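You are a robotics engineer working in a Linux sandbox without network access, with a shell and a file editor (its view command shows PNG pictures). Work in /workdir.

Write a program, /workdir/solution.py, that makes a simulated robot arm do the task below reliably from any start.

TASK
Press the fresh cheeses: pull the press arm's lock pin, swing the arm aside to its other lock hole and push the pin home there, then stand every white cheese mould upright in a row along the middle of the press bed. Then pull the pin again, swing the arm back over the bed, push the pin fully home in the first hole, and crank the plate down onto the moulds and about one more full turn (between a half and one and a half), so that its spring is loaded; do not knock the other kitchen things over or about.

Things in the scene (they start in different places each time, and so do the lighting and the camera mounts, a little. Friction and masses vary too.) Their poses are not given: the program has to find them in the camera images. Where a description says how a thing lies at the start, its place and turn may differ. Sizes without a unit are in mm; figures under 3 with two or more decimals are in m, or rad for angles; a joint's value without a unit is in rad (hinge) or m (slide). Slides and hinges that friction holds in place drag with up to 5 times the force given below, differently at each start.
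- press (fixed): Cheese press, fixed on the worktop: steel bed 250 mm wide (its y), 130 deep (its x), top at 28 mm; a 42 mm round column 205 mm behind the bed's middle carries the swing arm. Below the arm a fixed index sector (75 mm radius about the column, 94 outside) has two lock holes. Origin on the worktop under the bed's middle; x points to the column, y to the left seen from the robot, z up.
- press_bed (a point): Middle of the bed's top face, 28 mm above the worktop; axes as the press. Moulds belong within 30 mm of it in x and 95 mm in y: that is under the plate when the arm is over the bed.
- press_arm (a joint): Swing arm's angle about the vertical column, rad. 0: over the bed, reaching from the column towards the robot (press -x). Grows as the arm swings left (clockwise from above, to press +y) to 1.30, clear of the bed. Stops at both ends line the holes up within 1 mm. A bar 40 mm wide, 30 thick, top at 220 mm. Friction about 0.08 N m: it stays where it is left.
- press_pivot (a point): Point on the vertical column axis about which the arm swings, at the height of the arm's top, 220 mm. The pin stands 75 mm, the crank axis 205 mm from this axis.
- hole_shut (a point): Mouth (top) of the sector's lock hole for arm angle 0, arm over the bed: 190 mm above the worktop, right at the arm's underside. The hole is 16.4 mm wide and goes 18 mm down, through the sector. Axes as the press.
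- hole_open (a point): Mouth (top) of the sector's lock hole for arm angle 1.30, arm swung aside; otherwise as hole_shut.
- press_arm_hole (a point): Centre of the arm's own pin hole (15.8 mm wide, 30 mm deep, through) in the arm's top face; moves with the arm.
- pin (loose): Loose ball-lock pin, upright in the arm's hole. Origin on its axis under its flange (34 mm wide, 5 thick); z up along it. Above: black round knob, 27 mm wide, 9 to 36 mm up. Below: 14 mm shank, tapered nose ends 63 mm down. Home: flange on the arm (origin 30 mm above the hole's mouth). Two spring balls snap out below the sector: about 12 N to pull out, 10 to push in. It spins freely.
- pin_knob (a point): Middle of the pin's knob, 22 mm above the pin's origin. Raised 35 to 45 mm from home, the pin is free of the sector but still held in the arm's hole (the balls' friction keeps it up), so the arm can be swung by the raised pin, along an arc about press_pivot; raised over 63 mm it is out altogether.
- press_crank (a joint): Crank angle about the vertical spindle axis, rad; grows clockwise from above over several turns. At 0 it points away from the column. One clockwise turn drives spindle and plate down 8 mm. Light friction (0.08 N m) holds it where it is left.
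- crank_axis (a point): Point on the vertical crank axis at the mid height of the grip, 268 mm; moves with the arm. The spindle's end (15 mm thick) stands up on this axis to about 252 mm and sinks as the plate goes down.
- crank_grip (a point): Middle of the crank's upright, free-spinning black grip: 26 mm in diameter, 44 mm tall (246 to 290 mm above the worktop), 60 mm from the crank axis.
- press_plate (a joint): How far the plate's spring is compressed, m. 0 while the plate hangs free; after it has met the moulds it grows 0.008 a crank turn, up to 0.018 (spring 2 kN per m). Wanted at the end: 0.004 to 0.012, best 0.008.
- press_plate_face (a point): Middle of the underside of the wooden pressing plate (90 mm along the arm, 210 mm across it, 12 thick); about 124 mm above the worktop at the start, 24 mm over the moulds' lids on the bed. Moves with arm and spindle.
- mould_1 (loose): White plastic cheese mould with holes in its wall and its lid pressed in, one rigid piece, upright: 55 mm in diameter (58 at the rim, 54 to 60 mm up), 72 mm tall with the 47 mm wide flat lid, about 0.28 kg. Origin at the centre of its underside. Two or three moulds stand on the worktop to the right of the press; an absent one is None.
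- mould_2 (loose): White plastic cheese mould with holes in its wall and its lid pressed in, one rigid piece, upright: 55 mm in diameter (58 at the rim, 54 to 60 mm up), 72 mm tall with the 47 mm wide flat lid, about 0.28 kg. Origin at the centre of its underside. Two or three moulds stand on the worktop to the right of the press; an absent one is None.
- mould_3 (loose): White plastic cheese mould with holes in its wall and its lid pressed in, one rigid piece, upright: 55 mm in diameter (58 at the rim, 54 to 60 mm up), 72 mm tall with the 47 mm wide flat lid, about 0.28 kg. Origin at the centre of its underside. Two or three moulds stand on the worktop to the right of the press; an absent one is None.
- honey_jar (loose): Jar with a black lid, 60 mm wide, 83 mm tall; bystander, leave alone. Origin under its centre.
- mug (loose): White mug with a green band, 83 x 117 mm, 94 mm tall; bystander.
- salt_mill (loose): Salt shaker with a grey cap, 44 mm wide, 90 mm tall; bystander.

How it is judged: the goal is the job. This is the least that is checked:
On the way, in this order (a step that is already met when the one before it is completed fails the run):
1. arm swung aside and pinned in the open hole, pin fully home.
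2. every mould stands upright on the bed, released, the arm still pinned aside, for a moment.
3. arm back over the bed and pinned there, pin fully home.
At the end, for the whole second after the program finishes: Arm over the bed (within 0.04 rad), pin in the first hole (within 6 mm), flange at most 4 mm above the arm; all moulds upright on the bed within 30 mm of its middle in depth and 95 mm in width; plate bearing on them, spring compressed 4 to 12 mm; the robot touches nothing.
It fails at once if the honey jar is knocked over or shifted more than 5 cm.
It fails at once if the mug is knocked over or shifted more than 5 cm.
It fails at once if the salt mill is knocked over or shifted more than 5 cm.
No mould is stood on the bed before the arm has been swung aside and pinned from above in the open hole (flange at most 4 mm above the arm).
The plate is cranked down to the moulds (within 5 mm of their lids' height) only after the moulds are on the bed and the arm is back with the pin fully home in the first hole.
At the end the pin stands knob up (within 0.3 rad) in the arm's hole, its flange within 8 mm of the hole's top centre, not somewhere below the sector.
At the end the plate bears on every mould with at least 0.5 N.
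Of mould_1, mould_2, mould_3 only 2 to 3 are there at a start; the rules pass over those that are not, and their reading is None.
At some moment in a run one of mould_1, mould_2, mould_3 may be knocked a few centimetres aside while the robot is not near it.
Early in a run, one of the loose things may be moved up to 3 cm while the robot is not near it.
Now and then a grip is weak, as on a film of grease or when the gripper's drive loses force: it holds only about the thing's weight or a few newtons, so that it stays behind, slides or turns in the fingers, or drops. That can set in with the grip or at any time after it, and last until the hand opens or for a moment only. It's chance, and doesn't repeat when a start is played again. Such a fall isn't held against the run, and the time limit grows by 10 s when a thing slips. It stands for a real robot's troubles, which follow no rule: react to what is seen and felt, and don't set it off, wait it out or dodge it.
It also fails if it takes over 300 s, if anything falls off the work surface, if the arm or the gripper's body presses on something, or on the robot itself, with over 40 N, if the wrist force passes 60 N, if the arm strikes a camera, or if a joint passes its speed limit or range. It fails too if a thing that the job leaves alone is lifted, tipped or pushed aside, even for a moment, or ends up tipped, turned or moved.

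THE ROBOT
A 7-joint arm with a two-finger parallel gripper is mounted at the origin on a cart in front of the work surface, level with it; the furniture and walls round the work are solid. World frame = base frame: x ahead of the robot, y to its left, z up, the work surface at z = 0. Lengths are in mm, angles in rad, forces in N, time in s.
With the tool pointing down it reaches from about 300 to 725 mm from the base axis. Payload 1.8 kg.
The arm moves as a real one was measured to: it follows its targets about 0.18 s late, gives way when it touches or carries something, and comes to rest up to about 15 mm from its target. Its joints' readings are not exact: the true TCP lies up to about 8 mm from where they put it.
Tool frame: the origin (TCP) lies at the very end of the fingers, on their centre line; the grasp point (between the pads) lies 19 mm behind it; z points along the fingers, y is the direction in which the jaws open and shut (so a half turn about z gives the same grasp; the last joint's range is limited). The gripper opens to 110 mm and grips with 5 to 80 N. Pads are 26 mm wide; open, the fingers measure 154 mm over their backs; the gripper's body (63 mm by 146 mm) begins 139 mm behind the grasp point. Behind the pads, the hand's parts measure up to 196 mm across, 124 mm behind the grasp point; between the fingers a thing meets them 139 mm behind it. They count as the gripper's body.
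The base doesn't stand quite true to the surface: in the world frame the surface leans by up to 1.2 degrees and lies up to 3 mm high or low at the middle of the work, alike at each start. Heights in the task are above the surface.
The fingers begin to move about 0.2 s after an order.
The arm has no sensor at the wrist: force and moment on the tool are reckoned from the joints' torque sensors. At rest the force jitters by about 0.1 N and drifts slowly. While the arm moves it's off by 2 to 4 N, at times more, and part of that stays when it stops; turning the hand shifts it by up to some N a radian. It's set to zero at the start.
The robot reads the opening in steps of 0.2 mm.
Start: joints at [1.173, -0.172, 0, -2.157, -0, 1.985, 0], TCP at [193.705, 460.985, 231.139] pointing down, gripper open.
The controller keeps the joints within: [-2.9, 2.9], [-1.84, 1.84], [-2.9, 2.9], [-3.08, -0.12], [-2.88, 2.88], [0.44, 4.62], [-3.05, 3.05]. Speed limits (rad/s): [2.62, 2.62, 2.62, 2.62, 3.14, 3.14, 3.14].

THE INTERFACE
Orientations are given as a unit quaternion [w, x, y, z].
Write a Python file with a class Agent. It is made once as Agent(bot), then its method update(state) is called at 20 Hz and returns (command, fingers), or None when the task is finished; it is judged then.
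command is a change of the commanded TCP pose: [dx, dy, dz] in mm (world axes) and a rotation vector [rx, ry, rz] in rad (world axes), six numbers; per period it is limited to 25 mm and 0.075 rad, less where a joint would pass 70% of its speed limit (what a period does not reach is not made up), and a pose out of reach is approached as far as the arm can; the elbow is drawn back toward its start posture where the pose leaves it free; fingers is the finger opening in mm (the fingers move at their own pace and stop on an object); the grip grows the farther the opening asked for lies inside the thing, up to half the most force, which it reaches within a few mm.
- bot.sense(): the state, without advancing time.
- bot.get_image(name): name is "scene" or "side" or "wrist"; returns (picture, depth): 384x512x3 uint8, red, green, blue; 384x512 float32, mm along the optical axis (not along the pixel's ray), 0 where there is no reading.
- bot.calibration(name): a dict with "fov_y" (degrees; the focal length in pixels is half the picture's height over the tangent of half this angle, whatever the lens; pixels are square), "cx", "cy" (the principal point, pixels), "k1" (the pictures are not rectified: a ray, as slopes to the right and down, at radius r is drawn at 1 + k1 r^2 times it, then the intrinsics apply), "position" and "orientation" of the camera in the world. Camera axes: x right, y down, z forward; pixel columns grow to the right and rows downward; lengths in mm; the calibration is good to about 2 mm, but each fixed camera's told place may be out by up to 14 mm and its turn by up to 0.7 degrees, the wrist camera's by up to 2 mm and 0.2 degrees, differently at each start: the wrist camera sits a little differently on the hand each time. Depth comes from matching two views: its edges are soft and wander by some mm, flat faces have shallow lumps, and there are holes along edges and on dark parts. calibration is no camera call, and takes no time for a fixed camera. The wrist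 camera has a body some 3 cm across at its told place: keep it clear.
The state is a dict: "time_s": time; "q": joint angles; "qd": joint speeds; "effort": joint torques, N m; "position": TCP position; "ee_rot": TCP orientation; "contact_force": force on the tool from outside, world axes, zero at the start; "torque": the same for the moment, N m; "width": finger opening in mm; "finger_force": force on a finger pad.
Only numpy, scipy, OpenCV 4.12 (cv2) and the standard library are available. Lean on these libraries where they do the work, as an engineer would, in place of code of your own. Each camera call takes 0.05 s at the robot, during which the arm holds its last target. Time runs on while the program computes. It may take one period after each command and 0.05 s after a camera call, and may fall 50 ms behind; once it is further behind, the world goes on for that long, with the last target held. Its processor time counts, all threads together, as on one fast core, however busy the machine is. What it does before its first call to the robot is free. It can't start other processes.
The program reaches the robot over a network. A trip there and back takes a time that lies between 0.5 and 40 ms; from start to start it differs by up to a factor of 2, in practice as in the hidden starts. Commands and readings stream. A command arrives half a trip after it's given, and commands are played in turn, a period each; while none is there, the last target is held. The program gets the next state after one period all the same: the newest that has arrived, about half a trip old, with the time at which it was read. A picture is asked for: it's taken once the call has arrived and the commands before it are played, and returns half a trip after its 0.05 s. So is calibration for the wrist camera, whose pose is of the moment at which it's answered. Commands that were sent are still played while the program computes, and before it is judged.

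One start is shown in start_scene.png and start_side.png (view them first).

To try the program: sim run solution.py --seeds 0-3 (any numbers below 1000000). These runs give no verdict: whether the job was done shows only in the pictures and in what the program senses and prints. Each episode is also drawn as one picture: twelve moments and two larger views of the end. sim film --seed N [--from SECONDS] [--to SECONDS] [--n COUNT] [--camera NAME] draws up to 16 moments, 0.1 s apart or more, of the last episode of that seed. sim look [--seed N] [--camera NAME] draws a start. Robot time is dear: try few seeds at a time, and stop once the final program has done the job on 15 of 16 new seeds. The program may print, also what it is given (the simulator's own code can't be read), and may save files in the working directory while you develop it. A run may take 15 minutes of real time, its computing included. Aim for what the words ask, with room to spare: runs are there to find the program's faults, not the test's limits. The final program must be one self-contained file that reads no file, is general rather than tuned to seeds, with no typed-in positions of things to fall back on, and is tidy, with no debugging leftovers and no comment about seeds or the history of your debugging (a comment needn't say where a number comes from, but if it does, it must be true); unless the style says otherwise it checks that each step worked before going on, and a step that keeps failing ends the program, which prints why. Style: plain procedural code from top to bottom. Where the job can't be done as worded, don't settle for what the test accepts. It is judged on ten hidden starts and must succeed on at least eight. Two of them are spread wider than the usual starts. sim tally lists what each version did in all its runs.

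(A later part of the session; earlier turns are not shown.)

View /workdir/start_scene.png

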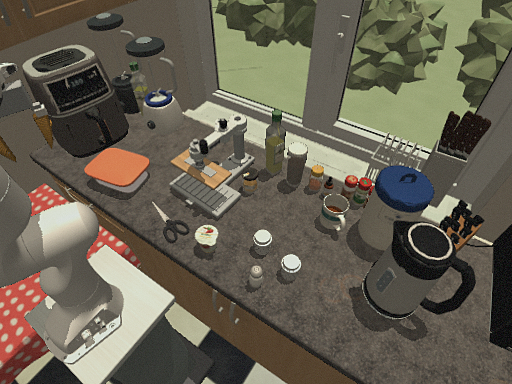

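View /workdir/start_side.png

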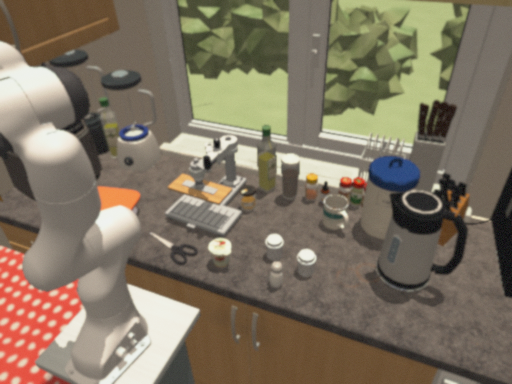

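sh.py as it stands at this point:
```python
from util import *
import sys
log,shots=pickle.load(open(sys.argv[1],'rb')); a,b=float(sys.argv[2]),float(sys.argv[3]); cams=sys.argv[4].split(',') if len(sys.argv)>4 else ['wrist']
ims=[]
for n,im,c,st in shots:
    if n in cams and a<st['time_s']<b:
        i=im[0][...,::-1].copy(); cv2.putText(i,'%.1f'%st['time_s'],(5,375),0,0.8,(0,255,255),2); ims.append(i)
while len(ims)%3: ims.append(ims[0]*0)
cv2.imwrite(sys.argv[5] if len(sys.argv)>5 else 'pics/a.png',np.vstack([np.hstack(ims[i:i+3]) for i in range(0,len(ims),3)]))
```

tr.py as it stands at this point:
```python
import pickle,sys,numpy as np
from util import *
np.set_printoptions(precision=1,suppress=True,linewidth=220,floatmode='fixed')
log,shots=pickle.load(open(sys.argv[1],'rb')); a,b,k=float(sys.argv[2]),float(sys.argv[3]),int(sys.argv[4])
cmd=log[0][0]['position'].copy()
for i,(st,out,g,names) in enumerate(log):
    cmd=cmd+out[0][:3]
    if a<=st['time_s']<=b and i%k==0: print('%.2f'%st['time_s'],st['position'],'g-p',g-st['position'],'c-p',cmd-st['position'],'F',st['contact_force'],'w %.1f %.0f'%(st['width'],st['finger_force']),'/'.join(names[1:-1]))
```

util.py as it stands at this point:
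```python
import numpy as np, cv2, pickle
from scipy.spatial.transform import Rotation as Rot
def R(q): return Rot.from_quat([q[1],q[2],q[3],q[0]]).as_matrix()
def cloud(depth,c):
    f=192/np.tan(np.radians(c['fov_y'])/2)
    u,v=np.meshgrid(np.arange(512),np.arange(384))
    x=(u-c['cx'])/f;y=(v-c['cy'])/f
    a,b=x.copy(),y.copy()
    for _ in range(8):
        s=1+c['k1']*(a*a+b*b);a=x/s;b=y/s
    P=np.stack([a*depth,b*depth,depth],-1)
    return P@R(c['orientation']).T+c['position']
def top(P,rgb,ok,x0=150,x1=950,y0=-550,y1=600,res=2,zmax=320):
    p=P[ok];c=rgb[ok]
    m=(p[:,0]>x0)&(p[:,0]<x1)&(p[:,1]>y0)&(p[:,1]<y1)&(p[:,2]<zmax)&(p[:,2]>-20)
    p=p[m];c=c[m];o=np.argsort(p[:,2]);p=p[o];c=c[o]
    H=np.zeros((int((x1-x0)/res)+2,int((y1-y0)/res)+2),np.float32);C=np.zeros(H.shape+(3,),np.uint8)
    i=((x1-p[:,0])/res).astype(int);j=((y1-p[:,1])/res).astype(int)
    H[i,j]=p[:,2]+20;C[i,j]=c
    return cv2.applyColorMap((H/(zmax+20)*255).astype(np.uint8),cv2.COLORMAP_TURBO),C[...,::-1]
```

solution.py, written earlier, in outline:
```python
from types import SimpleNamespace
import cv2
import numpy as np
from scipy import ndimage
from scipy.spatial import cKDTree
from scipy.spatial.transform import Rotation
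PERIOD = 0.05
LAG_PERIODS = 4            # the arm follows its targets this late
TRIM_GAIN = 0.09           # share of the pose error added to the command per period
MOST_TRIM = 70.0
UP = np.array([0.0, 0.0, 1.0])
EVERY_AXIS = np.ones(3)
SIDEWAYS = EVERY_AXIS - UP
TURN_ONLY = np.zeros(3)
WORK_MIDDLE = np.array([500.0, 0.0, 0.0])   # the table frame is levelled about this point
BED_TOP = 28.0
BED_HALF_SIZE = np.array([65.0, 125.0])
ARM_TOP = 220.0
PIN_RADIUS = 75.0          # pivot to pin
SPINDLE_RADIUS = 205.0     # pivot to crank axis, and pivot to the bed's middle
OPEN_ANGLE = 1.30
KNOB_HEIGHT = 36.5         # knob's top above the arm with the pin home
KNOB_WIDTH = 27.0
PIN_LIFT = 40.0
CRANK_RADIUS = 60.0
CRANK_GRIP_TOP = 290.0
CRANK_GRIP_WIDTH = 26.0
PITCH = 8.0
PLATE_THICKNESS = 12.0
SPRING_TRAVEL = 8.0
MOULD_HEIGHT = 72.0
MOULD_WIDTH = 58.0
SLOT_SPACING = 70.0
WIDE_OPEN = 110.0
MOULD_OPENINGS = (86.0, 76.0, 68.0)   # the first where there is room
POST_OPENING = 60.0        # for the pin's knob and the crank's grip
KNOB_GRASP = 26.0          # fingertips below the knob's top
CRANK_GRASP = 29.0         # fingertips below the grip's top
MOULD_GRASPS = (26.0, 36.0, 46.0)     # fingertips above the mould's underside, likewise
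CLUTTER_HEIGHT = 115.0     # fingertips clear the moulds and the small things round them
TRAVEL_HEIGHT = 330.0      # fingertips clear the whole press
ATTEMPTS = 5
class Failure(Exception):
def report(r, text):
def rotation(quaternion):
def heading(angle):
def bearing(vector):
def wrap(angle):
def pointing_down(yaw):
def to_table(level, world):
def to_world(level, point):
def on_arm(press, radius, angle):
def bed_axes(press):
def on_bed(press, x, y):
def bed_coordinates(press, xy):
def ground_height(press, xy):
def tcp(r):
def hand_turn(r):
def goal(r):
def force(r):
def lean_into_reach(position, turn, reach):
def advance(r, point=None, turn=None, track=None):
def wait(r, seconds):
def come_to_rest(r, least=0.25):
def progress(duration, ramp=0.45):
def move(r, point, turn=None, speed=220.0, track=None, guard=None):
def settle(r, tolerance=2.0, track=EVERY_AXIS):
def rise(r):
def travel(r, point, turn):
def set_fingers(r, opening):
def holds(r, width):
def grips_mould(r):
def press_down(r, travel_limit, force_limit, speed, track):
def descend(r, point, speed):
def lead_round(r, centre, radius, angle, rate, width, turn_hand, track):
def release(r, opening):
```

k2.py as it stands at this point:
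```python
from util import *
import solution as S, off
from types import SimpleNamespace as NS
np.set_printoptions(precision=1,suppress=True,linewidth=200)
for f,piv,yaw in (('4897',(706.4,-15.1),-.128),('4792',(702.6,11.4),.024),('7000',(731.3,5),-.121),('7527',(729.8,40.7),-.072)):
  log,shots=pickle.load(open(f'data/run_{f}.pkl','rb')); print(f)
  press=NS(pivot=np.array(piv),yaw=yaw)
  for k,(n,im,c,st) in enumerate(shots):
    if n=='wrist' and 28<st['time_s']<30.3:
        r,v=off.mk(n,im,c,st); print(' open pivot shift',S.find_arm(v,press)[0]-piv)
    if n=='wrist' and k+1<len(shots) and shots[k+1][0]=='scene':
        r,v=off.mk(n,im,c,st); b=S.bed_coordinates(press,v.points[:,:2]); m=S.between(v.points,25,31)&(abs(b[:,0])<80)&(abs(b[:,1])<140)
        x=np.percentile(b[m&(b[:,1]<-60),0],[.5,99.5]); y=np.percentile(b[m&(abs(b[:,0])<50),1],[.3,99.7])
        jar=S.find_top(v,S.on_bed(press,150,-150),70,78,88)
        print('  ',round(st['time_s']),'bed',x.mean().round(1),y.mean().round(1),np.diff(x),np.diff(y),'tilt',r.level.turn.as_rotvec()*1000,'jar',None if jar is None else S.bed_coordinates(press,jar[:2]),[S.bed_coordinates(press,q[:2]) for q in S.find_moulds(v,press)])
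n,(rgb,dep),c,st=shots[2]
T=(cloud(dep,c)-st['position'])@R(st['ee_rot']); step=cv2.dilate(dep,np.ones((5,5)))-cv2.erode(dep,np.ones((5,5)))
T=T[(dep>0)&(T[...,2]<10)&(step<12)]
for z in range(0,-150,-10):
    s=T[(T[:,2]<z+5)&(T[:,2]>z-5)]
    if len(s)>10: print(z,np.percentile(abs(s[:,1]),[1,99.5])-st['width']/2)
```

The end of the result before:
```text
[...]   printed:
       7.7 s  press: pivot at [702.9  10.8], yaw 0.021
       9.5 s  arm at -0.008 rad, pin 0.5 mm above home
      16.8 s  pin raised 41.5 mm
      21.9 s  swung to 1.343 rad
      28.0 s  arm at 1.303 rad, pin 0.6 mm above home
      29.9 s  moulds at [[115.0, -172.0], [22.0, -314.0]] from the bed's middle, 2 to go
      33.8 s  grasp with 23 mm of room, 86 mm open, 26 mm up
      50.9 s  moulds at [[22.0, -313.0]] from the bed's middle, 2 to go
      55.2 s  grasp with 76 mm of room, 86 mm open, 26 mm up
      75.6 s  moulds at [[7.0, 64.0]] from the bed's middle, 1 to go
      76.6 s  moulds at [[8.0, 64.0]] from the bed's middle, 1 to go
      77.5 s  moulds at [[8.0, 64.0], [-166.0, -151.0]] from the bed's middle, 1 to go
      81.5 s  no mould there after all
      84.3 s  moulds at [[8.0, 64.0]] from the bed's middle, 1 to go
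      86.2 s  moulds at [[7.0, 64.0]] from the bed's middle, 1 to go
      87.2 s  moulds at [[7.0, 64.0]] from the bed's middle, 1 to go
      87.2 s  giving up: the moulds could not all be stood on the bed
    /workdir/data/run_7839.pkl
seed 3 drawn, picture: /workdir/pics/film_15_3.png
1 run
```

```bash
cd /workdir; python3 sh.py data/run_7839.pkl 33 52 wrist,scene; python3 sh.py data/run_4230.pkl 20 62 wrist,scene,side pics/b.png; python3 tr.py data/run_7839.pkl 38 50 5
```

View /workdir/pics/a.png

View /workdir/pics/b.png

```text
38.02 [ 612.0 -162.0   27.2] g-p [-0.2  0.1  3.7] c-p [1.9 0.9 6.3] F [-1.2 -2.5 -1.6] w 86.0 0 move_mould/grasp_mould/descend/settle
38.27 [ 612.9 -162.1   29.1] g-p [-1.1  0.2  1.8] c-p [0.6 1.0 5.9] F [-0.9 -4.9 -2.4] w 86.0 0 move_mould/grasp_mould/descend/settle
38.52 [ 613.7 -162.3   30.9] g-p [-2.0  0.4  0.0] c-p [-0.2  1.2  4.1] F [-0.9 -4.8 -2.3] w 86.0 0 move_mould/grasp_mould/set_fingers/wait
38.77 [ 613.6 -162.2   30.9] g-p [-1.9  0.3 -0.0] c-p [-0.1  1.1  4.0] F [-2.0 -4.1 -5.1] w 52.4 40 move_mould/grasp_mould/set_fingers/wait
39.02 [ 613.6 -162.1   30.9] g-p [-2.0  0.3  4.9] c-p [-0.9  1.3  9.0] F [-1.5 -4.2 -3.7] w 52.4 40 move_mould/carry_mould/move
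39.27 [ 613.3 -162.0   32.1] g-p [-2.6  0.6 33.0] c-p [-2.3  1.6 38.4] F [-0.2 -2.5 -6.8] w 52.4 40 move_mould/carry_mould/move
39.52 [ 610.1 -160.7   56.4] g-p [-0.3 -0.3 42.8] c-p [-0.3  0.6 54.9] F [-2.1 -3.2 -4.6] w 52.4 40 move_mould/carry_mould/move
39.77 [ 608.8 -159.8  102.5] g-p [ 0.1 -0.8 25.9] c-p [ 0.4 -0.3 41.8] F [-2.3 -2.9 -5.6] w 52.4 40 move_mould/carry_mould/move
40.02 [ 607.4 -159.0  136.7] g-p [ 1.3 -1.4 -3.4] c-p [ 2.1 -1.5 11.6] F [-2.4 -2.0 -5.4] w 52.4 40 move_mould/carry_mould/move
40.27 [ 606.3 -158.3  141.1] g-p [-4.0 11.0 -8.1] c-p [-2.3 10.1  3.4] F [-1.2 -2.9 -5.9] w 52.4 40 move_mould/carry_mould/move
40.52 [ 605.2 -147.4  137.9] g-p [-17.8  30.8  -5.8] c-p [-17.0  31.0   2.6] F [-1.4 -5.4 -3.4] w 52.4 40 move_mould/carry_mould/move
40.77 [ 592.9 -114.8  129.7] g-p [-20.8  29.7   1.7] c-p [-23.6  32.7  10.0] F [-2.7 -3.4 -5.9] w 52.4 40 move_mould/carry_mould/move
41.02 [575.6 -75.8 129.9] g-p [-18.4  21.3   0.6] c-p [-24.7  24.2   9.9] F [ 0.3 -3.1 -3.6] w 52.4 40 move_mould/carry_mould/move
41.27 [555.5 -45.5 131.6] g-p [-4.8  4.2 -1.5] c-p [-12.5   5.3   7.6] F [-0.9 -1.8 -5.5] w 52.4 40 move_mould/carry_mould/move
41.52 [544.3 -35.3 131.3] g-p [ 4.2 -1.3 -1.3] c-p [-1.8 -2.7  7.2] F [-2.2 -1.9 -6.2] w 52.4 40 move_mould/carry_mould/move
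41.77 [542.4 -34.0 129.4] g-p [-6.9 24.2 -0.2] c-p [-10.2  21.6   8.2] F [-2.1 -4.1 -5.6] w 52.4 40 move_mould/carry_mould/move
42.02 [534.0  -9.0 127.5] g-p [-13.8  30.6   0.9] c-p [-16.9  30.4   9.9] F [ 0.7 -3.2 -6.9] w 52.4 40 move_mould/carry_mould/move
42.27 [518.7  27.7 128.0] g-p [-13.8  25.4  -0.4] c-p [-17.8  26.1   9.0] F [-1.8 -3.0 -5.8] w 52.4 40 move_mould/carry_mould/move
42.52 [501.9  58.7 128.1] g-p [-8.2 17.5 -1.2] c-p [-12.4  18.2   8.0] F [ 0.6 -1.9 -4.8] w 52.4 40 move_mould/carry_mould/move
42.77 [489.9  78.3 127.6] g-p [ 2.8 -0.1 -0.7] c-p [-1.2  0.8  8.3] F [-1.0 -1.3 -5.6] w 52.4 40 move_mould/carry_mould/set_down/come_to_rest/wait
43.09 [488.2  79.3 127.2] g-p [ 4.4 -1.1 -0.6] c-p [ 1.3 -0.4  8.4] F [-0.8 -3.1 -7.2] w 52.4 40 move_mould/carry_mould/set_down/move
43.34 [489.0  78.0 127.2] g-p [ 4.0 -0.3 -8.9] c-p [ 2.6  0.2 -0.2] F [-2.3 -2.7 -5.2] w 52.4 40 move_mould/carry_mould/set_down/move
43.59 [489.0  76.0 122.8] g-p [  4.4   1.0 -18.7] c-p [  4.7   2.0 -12.1] F [-2.1 -2.3 -4.2] w 52.4 40 move_mould/carry_mould/set_down/move
43.84 [488.9  75.3 108.0] g-p [  4.8   0.9 -18.2] c-p [  7.2   2.6 -15.1] F [-2.1 -1.8 -5.3] w 52.4 40 move_mould/carry_mould/set_down/move
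44.09 [491.0  75.9  88.9] g-p [  3.2  -0.4 -13.4] c-p [  7.2   1.7 -12.0] F [-1.7 -1.4 -5.6] w 52.4 40 move_mould/carry_mould/set_down/move
44.34 [493.2  76.4  72.7] g-p [ 1.2 -1.4 -5.5] c-p [ 6.0  0.4 -4.4] F [-0.2 -1.4 -4.5] w 52.4 40 move_mould/carry_mould/set_down/move
44.59 [494.2  76.6  64.0] g-p [ 0.3 -1.6  3.0] c-p [ 5.3 -0.4  4.3] F [-2.3 -1.6 -6.3] w 52.4 40 move_mould/carry_mould/set_down/settle
44.84 [494.5  76.7  63.6] g-p [-0.1 -1.7  3.3] c-p [ 5.0 -0.7  4.6] F [-2.0 -1.4 -6.3] w 52.4 40 move_mould/carry_mould/set_down/settle/come_to_rest
45.09 [494.6  76.8  63.6] g-p [-0.1 -1.8  3.3] c-p [ 4.9 -0.8  4.6] F [-2.4 -1.8 -6.4] w 52.4 40 move_mould/carry_mould/set_down/settle/come_to_rest
45.34 [494.6  76.7  63.6] g-p [-0.1 -1.7  3.3] c-p [ 4.9 -0.7  4.6] F [-2.6 -1.5 -6.5] w 52.4 40 move_mould/carry_mould/set_down/settle/come_to_rest
45.59 [494.6  76.7  63.6] g-p [-0.1 -1.7  3.3] c-p [ 4.9 -0.7  4.6] F [-2.4 -1.3 -6.5] w 52.4 40 move_mould/carry_mould/set_down/settle/come_to_rest
45.84 [494.6  76.7  63.6] g-p [-0.1 -1.7  0.8] c-p [ 4.9 -1.0  2.1] F [-2.3 -1.3 -6.7] w 52.4 40 move_mould/carry_mould/set_down/press_down
46.09 [495.1  76.7  62.8] g-p [-0.3 -1.8 -4.6] c-p [ 4.5 -1.8 -3.3] F [-3.0 -1.9 -6.7] w 52.4 40 move_mould/carry_mould/set_down/press_down
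46.34 [494.8  76.7  56.9] g-p [ 0.1 -1.7 -3.8] c-p [ 4.8 -2.6 -2.5] F [-7.6 -2.4 10.1] w 52.4 40 move_mould/carry_mould/set_down/move
46.59 [496.3  76.6  56.9] g-p [-1.4 -1.7 -5.5] c-p [ 2.9 -3.3 -4.2] F [-1.1 -2.6 -2.3] w 52.4 40 move_mould/carry_mould/set_down/move
46.84 [496.4  76.5  56.9] g-p [-1.4 -1.6 -6.0] c-p [ 2.4 -3.7 -4.7] F [-0.8 -2.9 -1.2] w 52.4 40 move_mould/set_fingers/wait
47.09 [496.7  76.2  56.7] g-p [-1.7 -1.3 -5.8] c-p [ 2.1 -3.3 -4.5] F [ 0.2 -2.4 -2.6] w 74.3 0 move_mould/set_fingers/wait
47.34 [496.9  75.2  55.2] g-p [-2.0 -0.2 -4.3] c-p [ 1.9 -2.3 -3.0] F [-0.9 -4.2 -3.4] w 85.9 0 move_mould/set_fingers/wait
47.59 [496.9  75.3  55.0] g-p [-2.0 -0.3 -0.6] c-p [ 1.1 -2.5 -0.8] F [-1.1 -3.9 -2.9] w 86.0 0 survey/travel/rise/move
47.84 [496.9  75.5  55.1] g-p [-2.7 -0.4 19.9] c-p [-0.5 -2.8 18.9] F [-0.9 -4.1 -3.0] w 109.3 0 survey/travel/rise/move
48.09 [496.7  75.5  65.4] g-p [-3.3 -0.4 33.5] c-p [-2.4 -3.0 37.5] F [-2.9 -2.1 -4.4] w 110.0 0 survey/travel/rise/move
48.34 [495.2  74.7  96.1] g-p [-2.4  0.5 20.4] c-p [-2.4 -2.0 29.4] F [-0.9 -0.0 -1.0] w 110.0 0 survey/travel/rise/move
48.59 [493.7  73.9 121.1] g-p [-1.0  1.3 -1.8] c-p [-1.5 -1.0  7.9] F [-1.5 -1.5 -1.3] w 110.0 0 survey/travel/rise/move
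48.84 [492.0  73.4 124.7] g-p [-0.3  2.0 25.9] c-p [-0.7 -0.0 34.2] F [-1.7 -2.2 -2.8] w 110.0 0 survey/travel/rise/move
49.09 [492.2  73.0 150.1] g-p [-2.2  2.6 54.0] c-p [-2.5  1.2 59.9] F [-1.8 -4.3 -3.4] w 110.0 0 survey/travel/rise/move
49.34 [492.0  72.4 206.1] g-p [-3.8  3.4 51.7] c-p [-4.0  2.6 55.1] F [-1.2 -1.2 -1.6] w 110.0 0 survey/travel/rise/move
49.59 [489.0  71.7 259.6] g-p [-2.6  4.4 50.7] c-p [-2.6  4.1 51.8] F [-0.6 -2.5 -2.2] w 110.0 0 survey/travel/rise/move
49.84 [487.1  71.4 307.5] g-p [-1.4  4.8 25.3] c-p [-1.4  4.8 25.3] F [-1.5 -2.4 -1.9] w 110.0 0 survey/travel/rise/move
```

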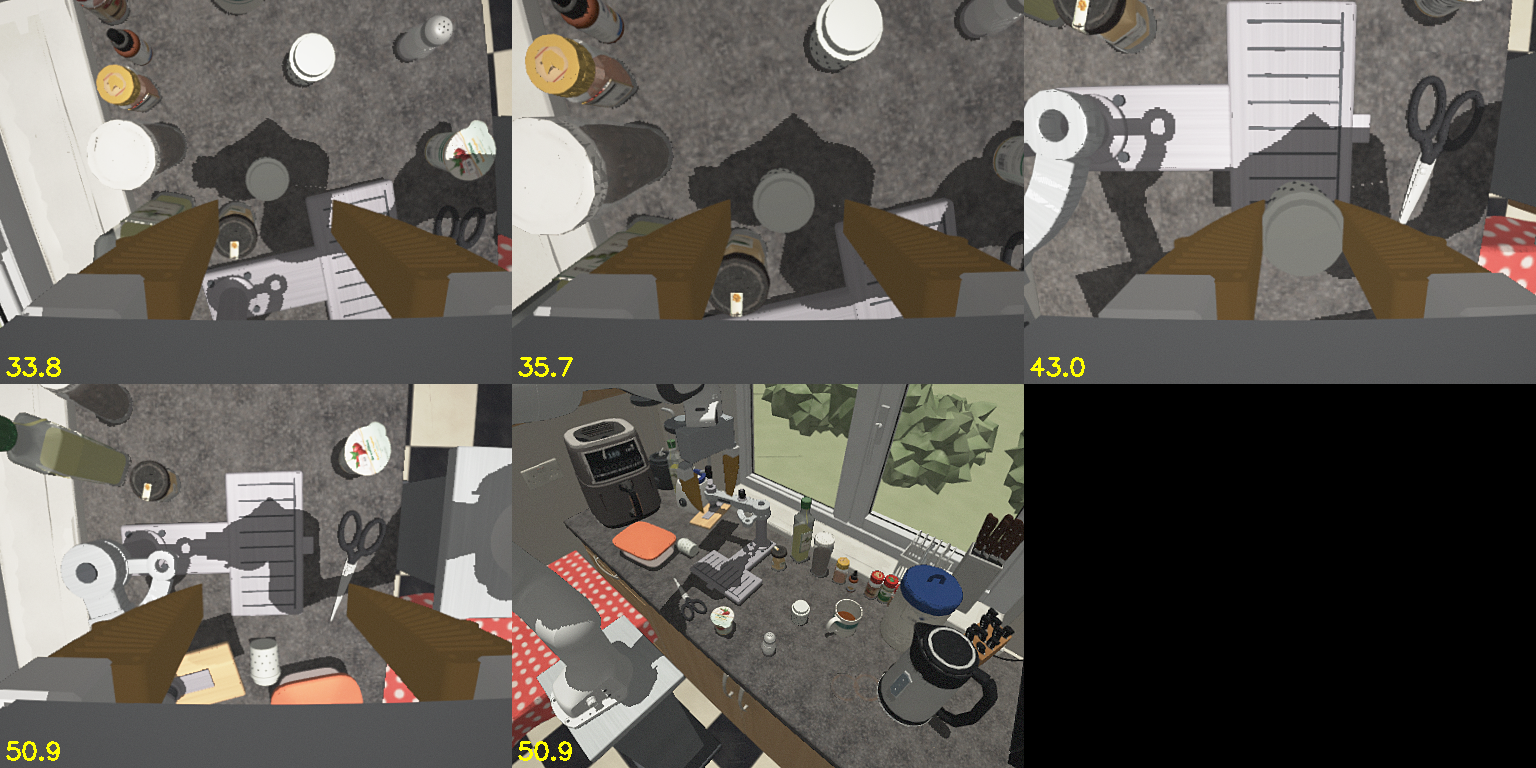

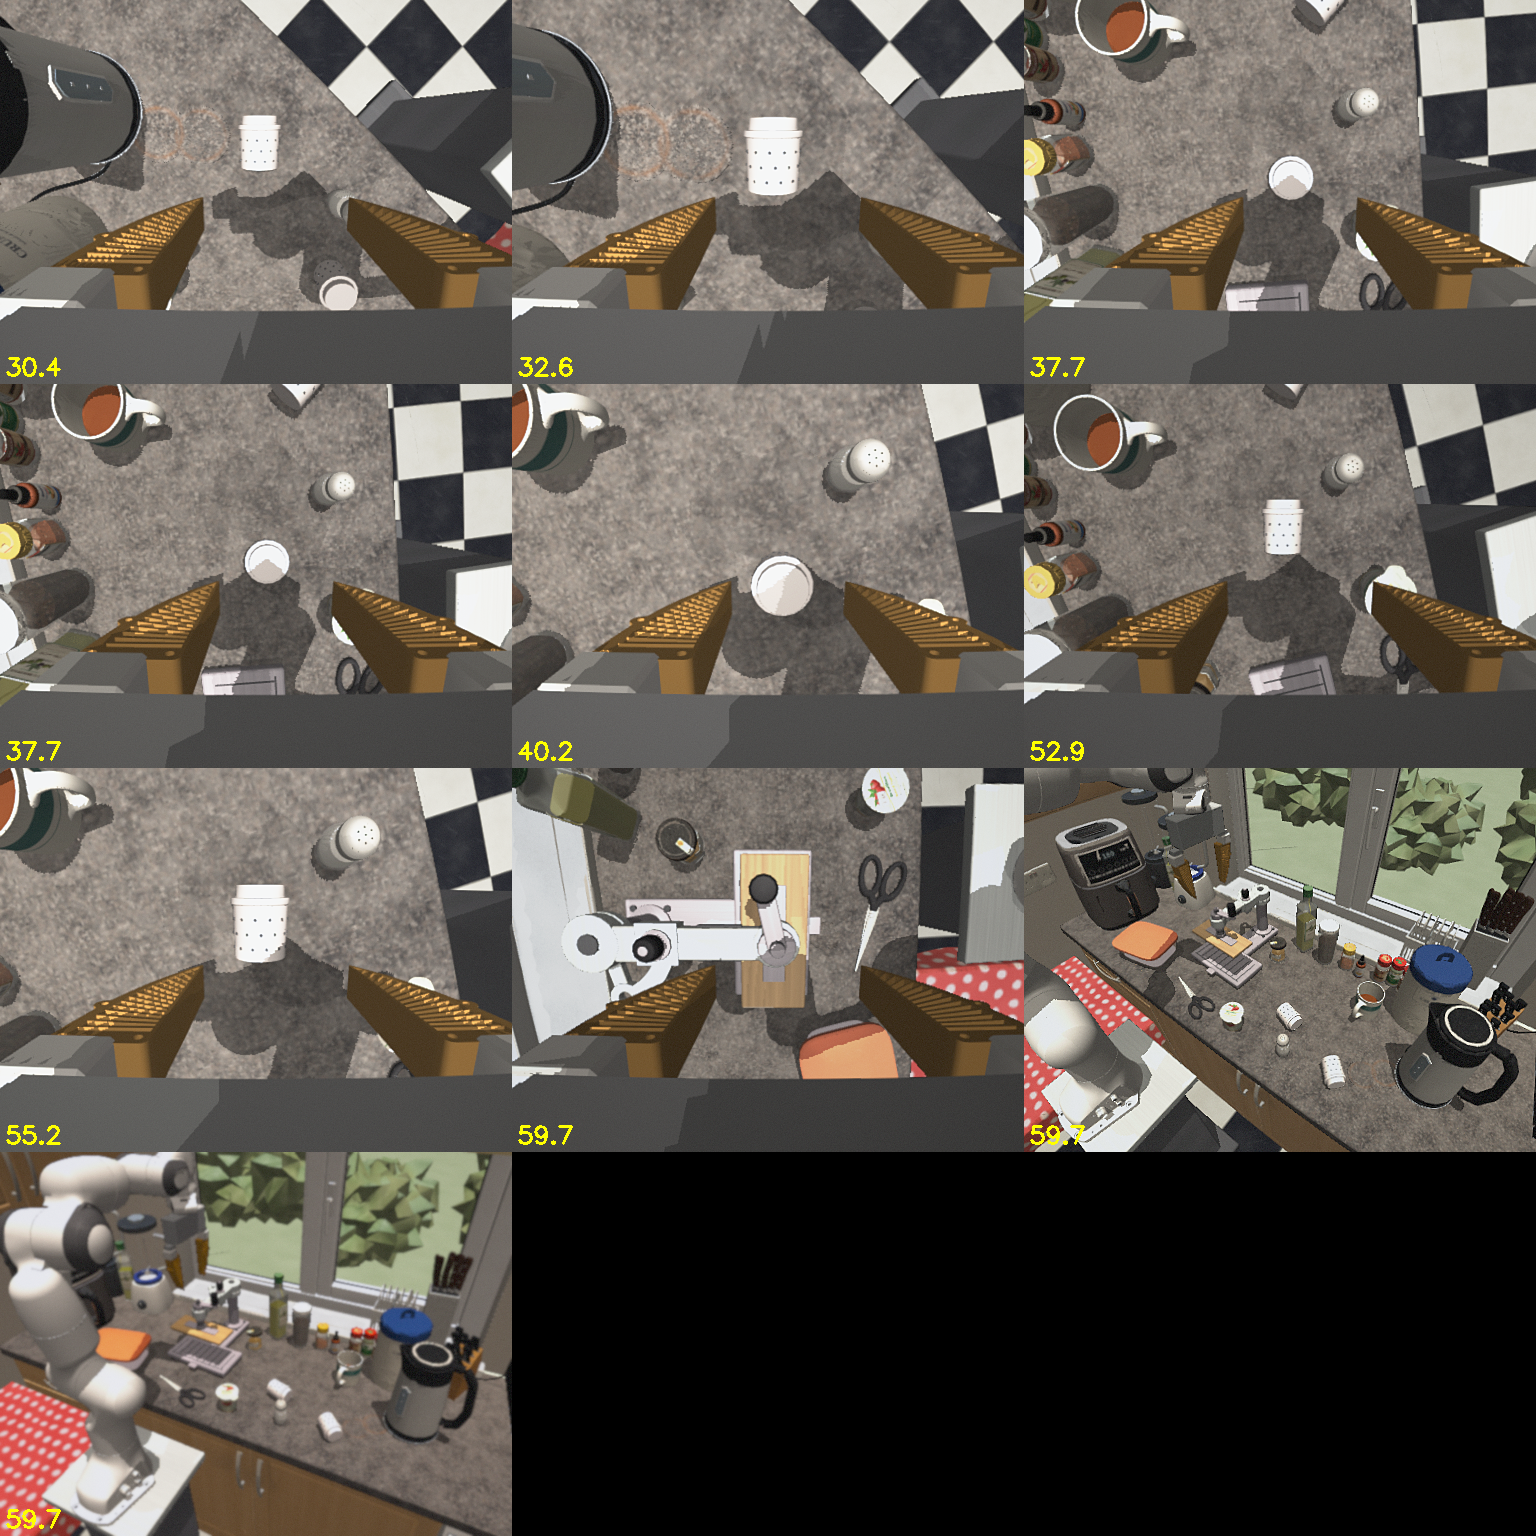

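```bash
cd /workdir; sim film --seed 3 --from 47.6 --to 50.8 --n 12 --camera side
cat > k3.py <<'E'
from util import *
import solution as S, off
from types import SimpleNamespace as NS
np.set_printoptions(precision=1,suppress=True,linewidth=200)
for f,piv,yaw,ts in (('4230',(729.4,40.7),-.072,((30,33),(52,60))),('7839',(702.9,10.8),.021,((50,51),))):
  log,shots=pickle.load(open(f'data/run_{f}.pkl','rb')); print(f)
  for n,im,c,st in shots:
    if not any(a<st['time_s']<b for a,b in ts): continue
    r,v=off.mk(n,im,c,st); print(n,round(st['time_s'],1))
    pale=S.is_pale(v); P=v.points; area=S.within(P,np.zeros(2),760)&(P[:,0]>240)
    higher=P[S.between(P,63,110)]
    for b in S.clusters(P[area&pale&S.between(P,38,63)],4.):
        if len(b)<30: continue
        ctr,l,s,d=S.outline(b)
        if l<40: continue
        ridge=b[b[:,2]>np.percentile(b[:,2],95)-5]; c2,l2,s2,d2=S.outline(ridge)
        u=(b[:,:2]-ctr)@S.heading(d)
        prof=[np.percentile(b[abs(u-k)<4,2],80) if (abs(u-k)<4).sum()>2 else 0 for k in range(-32,33,8)]
        print('   ',len(b),ctr,round(l),round(s),round(d,2),'top',np.percentile(b[:,2],90).round(1),'higher',S.within(higher,ctr,25).sum(),'ridge',round(l2),round(s2),round(d2,2),np.array(prof))
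E
python3 k3.py
```

```text
picture: /workdir/pics/part_0_3.png
4230
wrist 30.4
    1737 [ 366.7 -474.6] 71 48 0.75 top 54.2 higher 0 ridge 70 34 0.74 [50.9 54.7 54.7 54.  53.6 53.3 52.7 52.9 52.8]
    366 [ 447.7 -252.1] 57 36 -0.02 top 61.9 higher 637 ridge 53 36 -0.02 [59.6 61.4 60.4 60.8 60.8 61.  62.2 61.   0. ]
wrist 32.6
    3463 [ 367.7 -472.6] 73 50 0.72 top 54.2 higher 0 ridge 69 36 0.68 [50.7 55.  54.4 53.7 53.5 53.4 53.1 53.2 52.8]
wrist 52.9
    1742 [ 447.8 -278.8] 71 48 1.27 top 54.4 higher 0 ridge 70 34 1.24 [50.7 54.5 54.8 53.9 53.6 53.1 52.8 53.1 52.7]
    200 [ 601.2 -427.2] 54 13 0.7 top 49.4 higher 560 ridge 50 11 0.7 [ 0.  46.5 48.  49.1 48.7 47.8 46.8 46.8  0. ]
wrist 55.2
    3452 [ 448.1 -276.5] 72 49 1.21 top 54.3 higher 0 ridge 70 36 1.18 [50.8 54.7 54.5 53.8 53.7 53.6 53.3 53.1 52.8]
    528 [ 602.4 -425.8] 62 15 0.72 top 49.0 higher 1632 ridge 59 14 0.69 [44.3 47.4 46.8 48.3 48.6 47.8 47.6 48.6 48. ]
wrist 59.7
    146 [723.6  17.2] 55 18 -0.21 top 49.8 higher 5 ridge 9 2 -0.6 [ 0.  38.9 44.3 53.3 41.4 40.1 39.6 39.1  0. ]
    100 [ 739.5 -121. ] 50 5 1.17 top 61.9 higher 582 ridge 49 5 1.17 [ 0.  62.1 58.7 59.  61.3 60.3 57.9 59.5  0. ]
scene 59.7
    51 [341.6 264.5] 82 25 -0.62 top 52.1 higher 118 ridge 74 18 -0.61 [55.6 58.8  0.  51.3 48.7 48.4 50.4 48.8 49.3]
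    427 [ 371.1 -460.8] 75 45 0.73 top 54.9 higher 0 ridge 68 35 0.68 [51.3 54.3 55.1 53.5 53.5 53.4 54.7 54.2 52.8]
    272 [ 444.5 -265.9] 72 45 1.34 top 53.6 higher 0 ridge 64 29 1.23 [47.9 52.3 53.3 53.2 53.  53.8 52.9 51.9 50.3]
    49 [ 587.4 -452.8] 41 7 -1.16 top 57.4 higher 93 ridge 30 2 -1.15 [ 0.   0.  48.2 51.7 52.3 60.9 51.5  0.   0. ]
    68 [713.   37.4] 50 25 -0.51 top 58.5 higher 75 ridge 30 9 -0.48 [ 0.  40.2 54.7 55.5 54.6 56.2 44.7 43.4  0. ]
side 59.7
    40 [ 307.9 -146. ] 52 21 -1.11 top 61.4 higher 115 ridge 50 20 -1.15 [ 0.  60.5  0.  58.3 60.1 59.6 57.1 61.7  0. ]
    73 [340.3 250.9] 73 27 -0.51 top 56.4 higher 103 ridge 73 18 -0.41 [50.8 49.4 54.2 54.1 53.6 52.  49.5 55.4 57.4]
    256 [ 358.8 -455.3] 77 42 0.79 top 52.3 higher 0 ridge 60 29 0.88 [49.2 53.5 52.7 51.6 51.1 50.5 50.9 51.6 46. ]
    231 [ 430.7 -265.1] 75 47 1.47 top 54.0 higher 0 ridge 63 31 1.35 [52.1 53.8 55.6 53.6 52.  52.8 53.1 52.4 49.2]
    96 [ 571.8 -445.3] 73 17 -0.89 top 58.3 higher 98 ridge 70 16 -0.89 [59.3 54.  53.5 55.4 50.8 51.1 55.4 54.2 58.5]
    61 [699.8  51.4] 44 35 -0.82 top 58.8 higher 91 ridge 40 25 -0.59 [ 0.   0.  53.  57.9 54.4 52.1 57.2  0.   0. ]
    65 [ 706.2 -223.7] 53 25 -1.55 top 60.2 higher 125 ridge 51 21 1.46 [ 0.  57.2 58.9 60.2 58.3 55.8 59.2 58.7  0. ]
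7839
wrist 50.9
    885 [500.1 221.3] 73 47 -1.54 top 53.8 higher 0 ridge 69 36 -1.53 [50.7 54.3 54.1 53.7 53.  52.7 52.2 52.5 51.9]
    216 [695.9  -7.8] 72 25 -0.21 top 50.6 higher 100 ridge 34 7 -0.36 [52.6 42.7 43.9 50.7 47.7 43.3 41.8 40.4 41.8]
    151 [ 741.  -122.3] 51 6 1.23 top 60.4 higher 535 ridge 49 5 1.22 [ 0.  59.9 56.8 54.  58.7 55.  56.9 59.   0. ]
scene 50.9
    66 [379.5 252.5] 114 25 -0.13 top 53.7 higher 87 ridge 114 19 -0.13 [47.2 47.4 51.4 51.5 47.  50.8 49.6 50.8 51.7]
    125 [482.9 225.7] 67 39 -1.47 top 54.4 higher 0 ridge 55 27 1.56 [49.1 52.9 53.1 52.8 53.9 54.6 54.3 53.1 48.4]
    75 [ 501.4 -302.8] 43 15 -1.09 top 61.7 higher 94 ridge 41 13 -1.09 [ 0.  56.1 60.8 59.9 59.2 59.4 60.7 48.3  0. ]
    61 [ 555.2 -429.3] 58 14 -1.24 top 54.4 higher 99 ridge 34 7 -1.13 [ 0.  47.2 47.3 51.7 57.4 49.4 51.8 53.4  0. ]
    104 [ 617.4 -410.8] 66 19 -1.38 top 60.1 higher 97 ridge 66 19 -1.38 [58.  54.9 53.7 56.9 57.  58.8 55.6 59.6 57.4]
    96 [679.4  13.9] 64 46 -0.68 top 56.7 higher 91 ridge 39 15 -0.7 [39.2 42.  52.  51.8 53.2 53.3 56.5 50.1 40.6]
side 50.9
    47 [ 320.7 -150.2] 52 15 -1.22 top 61.4 higher 112 ridge 52 14 -1.26 [ 0.  59.3 59.7 60.8 60.9 61.  53.6 61.1  0. ]
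    121 [486.1 219.2] 71 38 -1.39 top 51.6 higher 0 ridge 58 25 -1.28 [40.6 47.2 50.  50.6 50.3 52.5 51.2 50.4 48.9]
    89 [ 514.7 -306. ] 52 27 -0.95 top 60.6 higher 90 ridge 46 26 -0.98 [ 0.  59.2 59.5 58.8 56.1 57.6 58.3 53.9  0. ]
    104 [ 562.2 -431.8] 79 34 -1.06 top 59.8 higher 103 ridge 72 35 -1.2 [56.5 53.9 58.  53.6 53.6 58.1 53.8 53.5 52.2]
    81 [684.9   6.9] 44 42 -1.03 top 58.5 higher 67 ridge 27 26 0.35 [ 0.  41.4 50.7 56.7 54.5 58.9 50.1  0.   0. ]
```

View /workdir/pics/part_0_3.png

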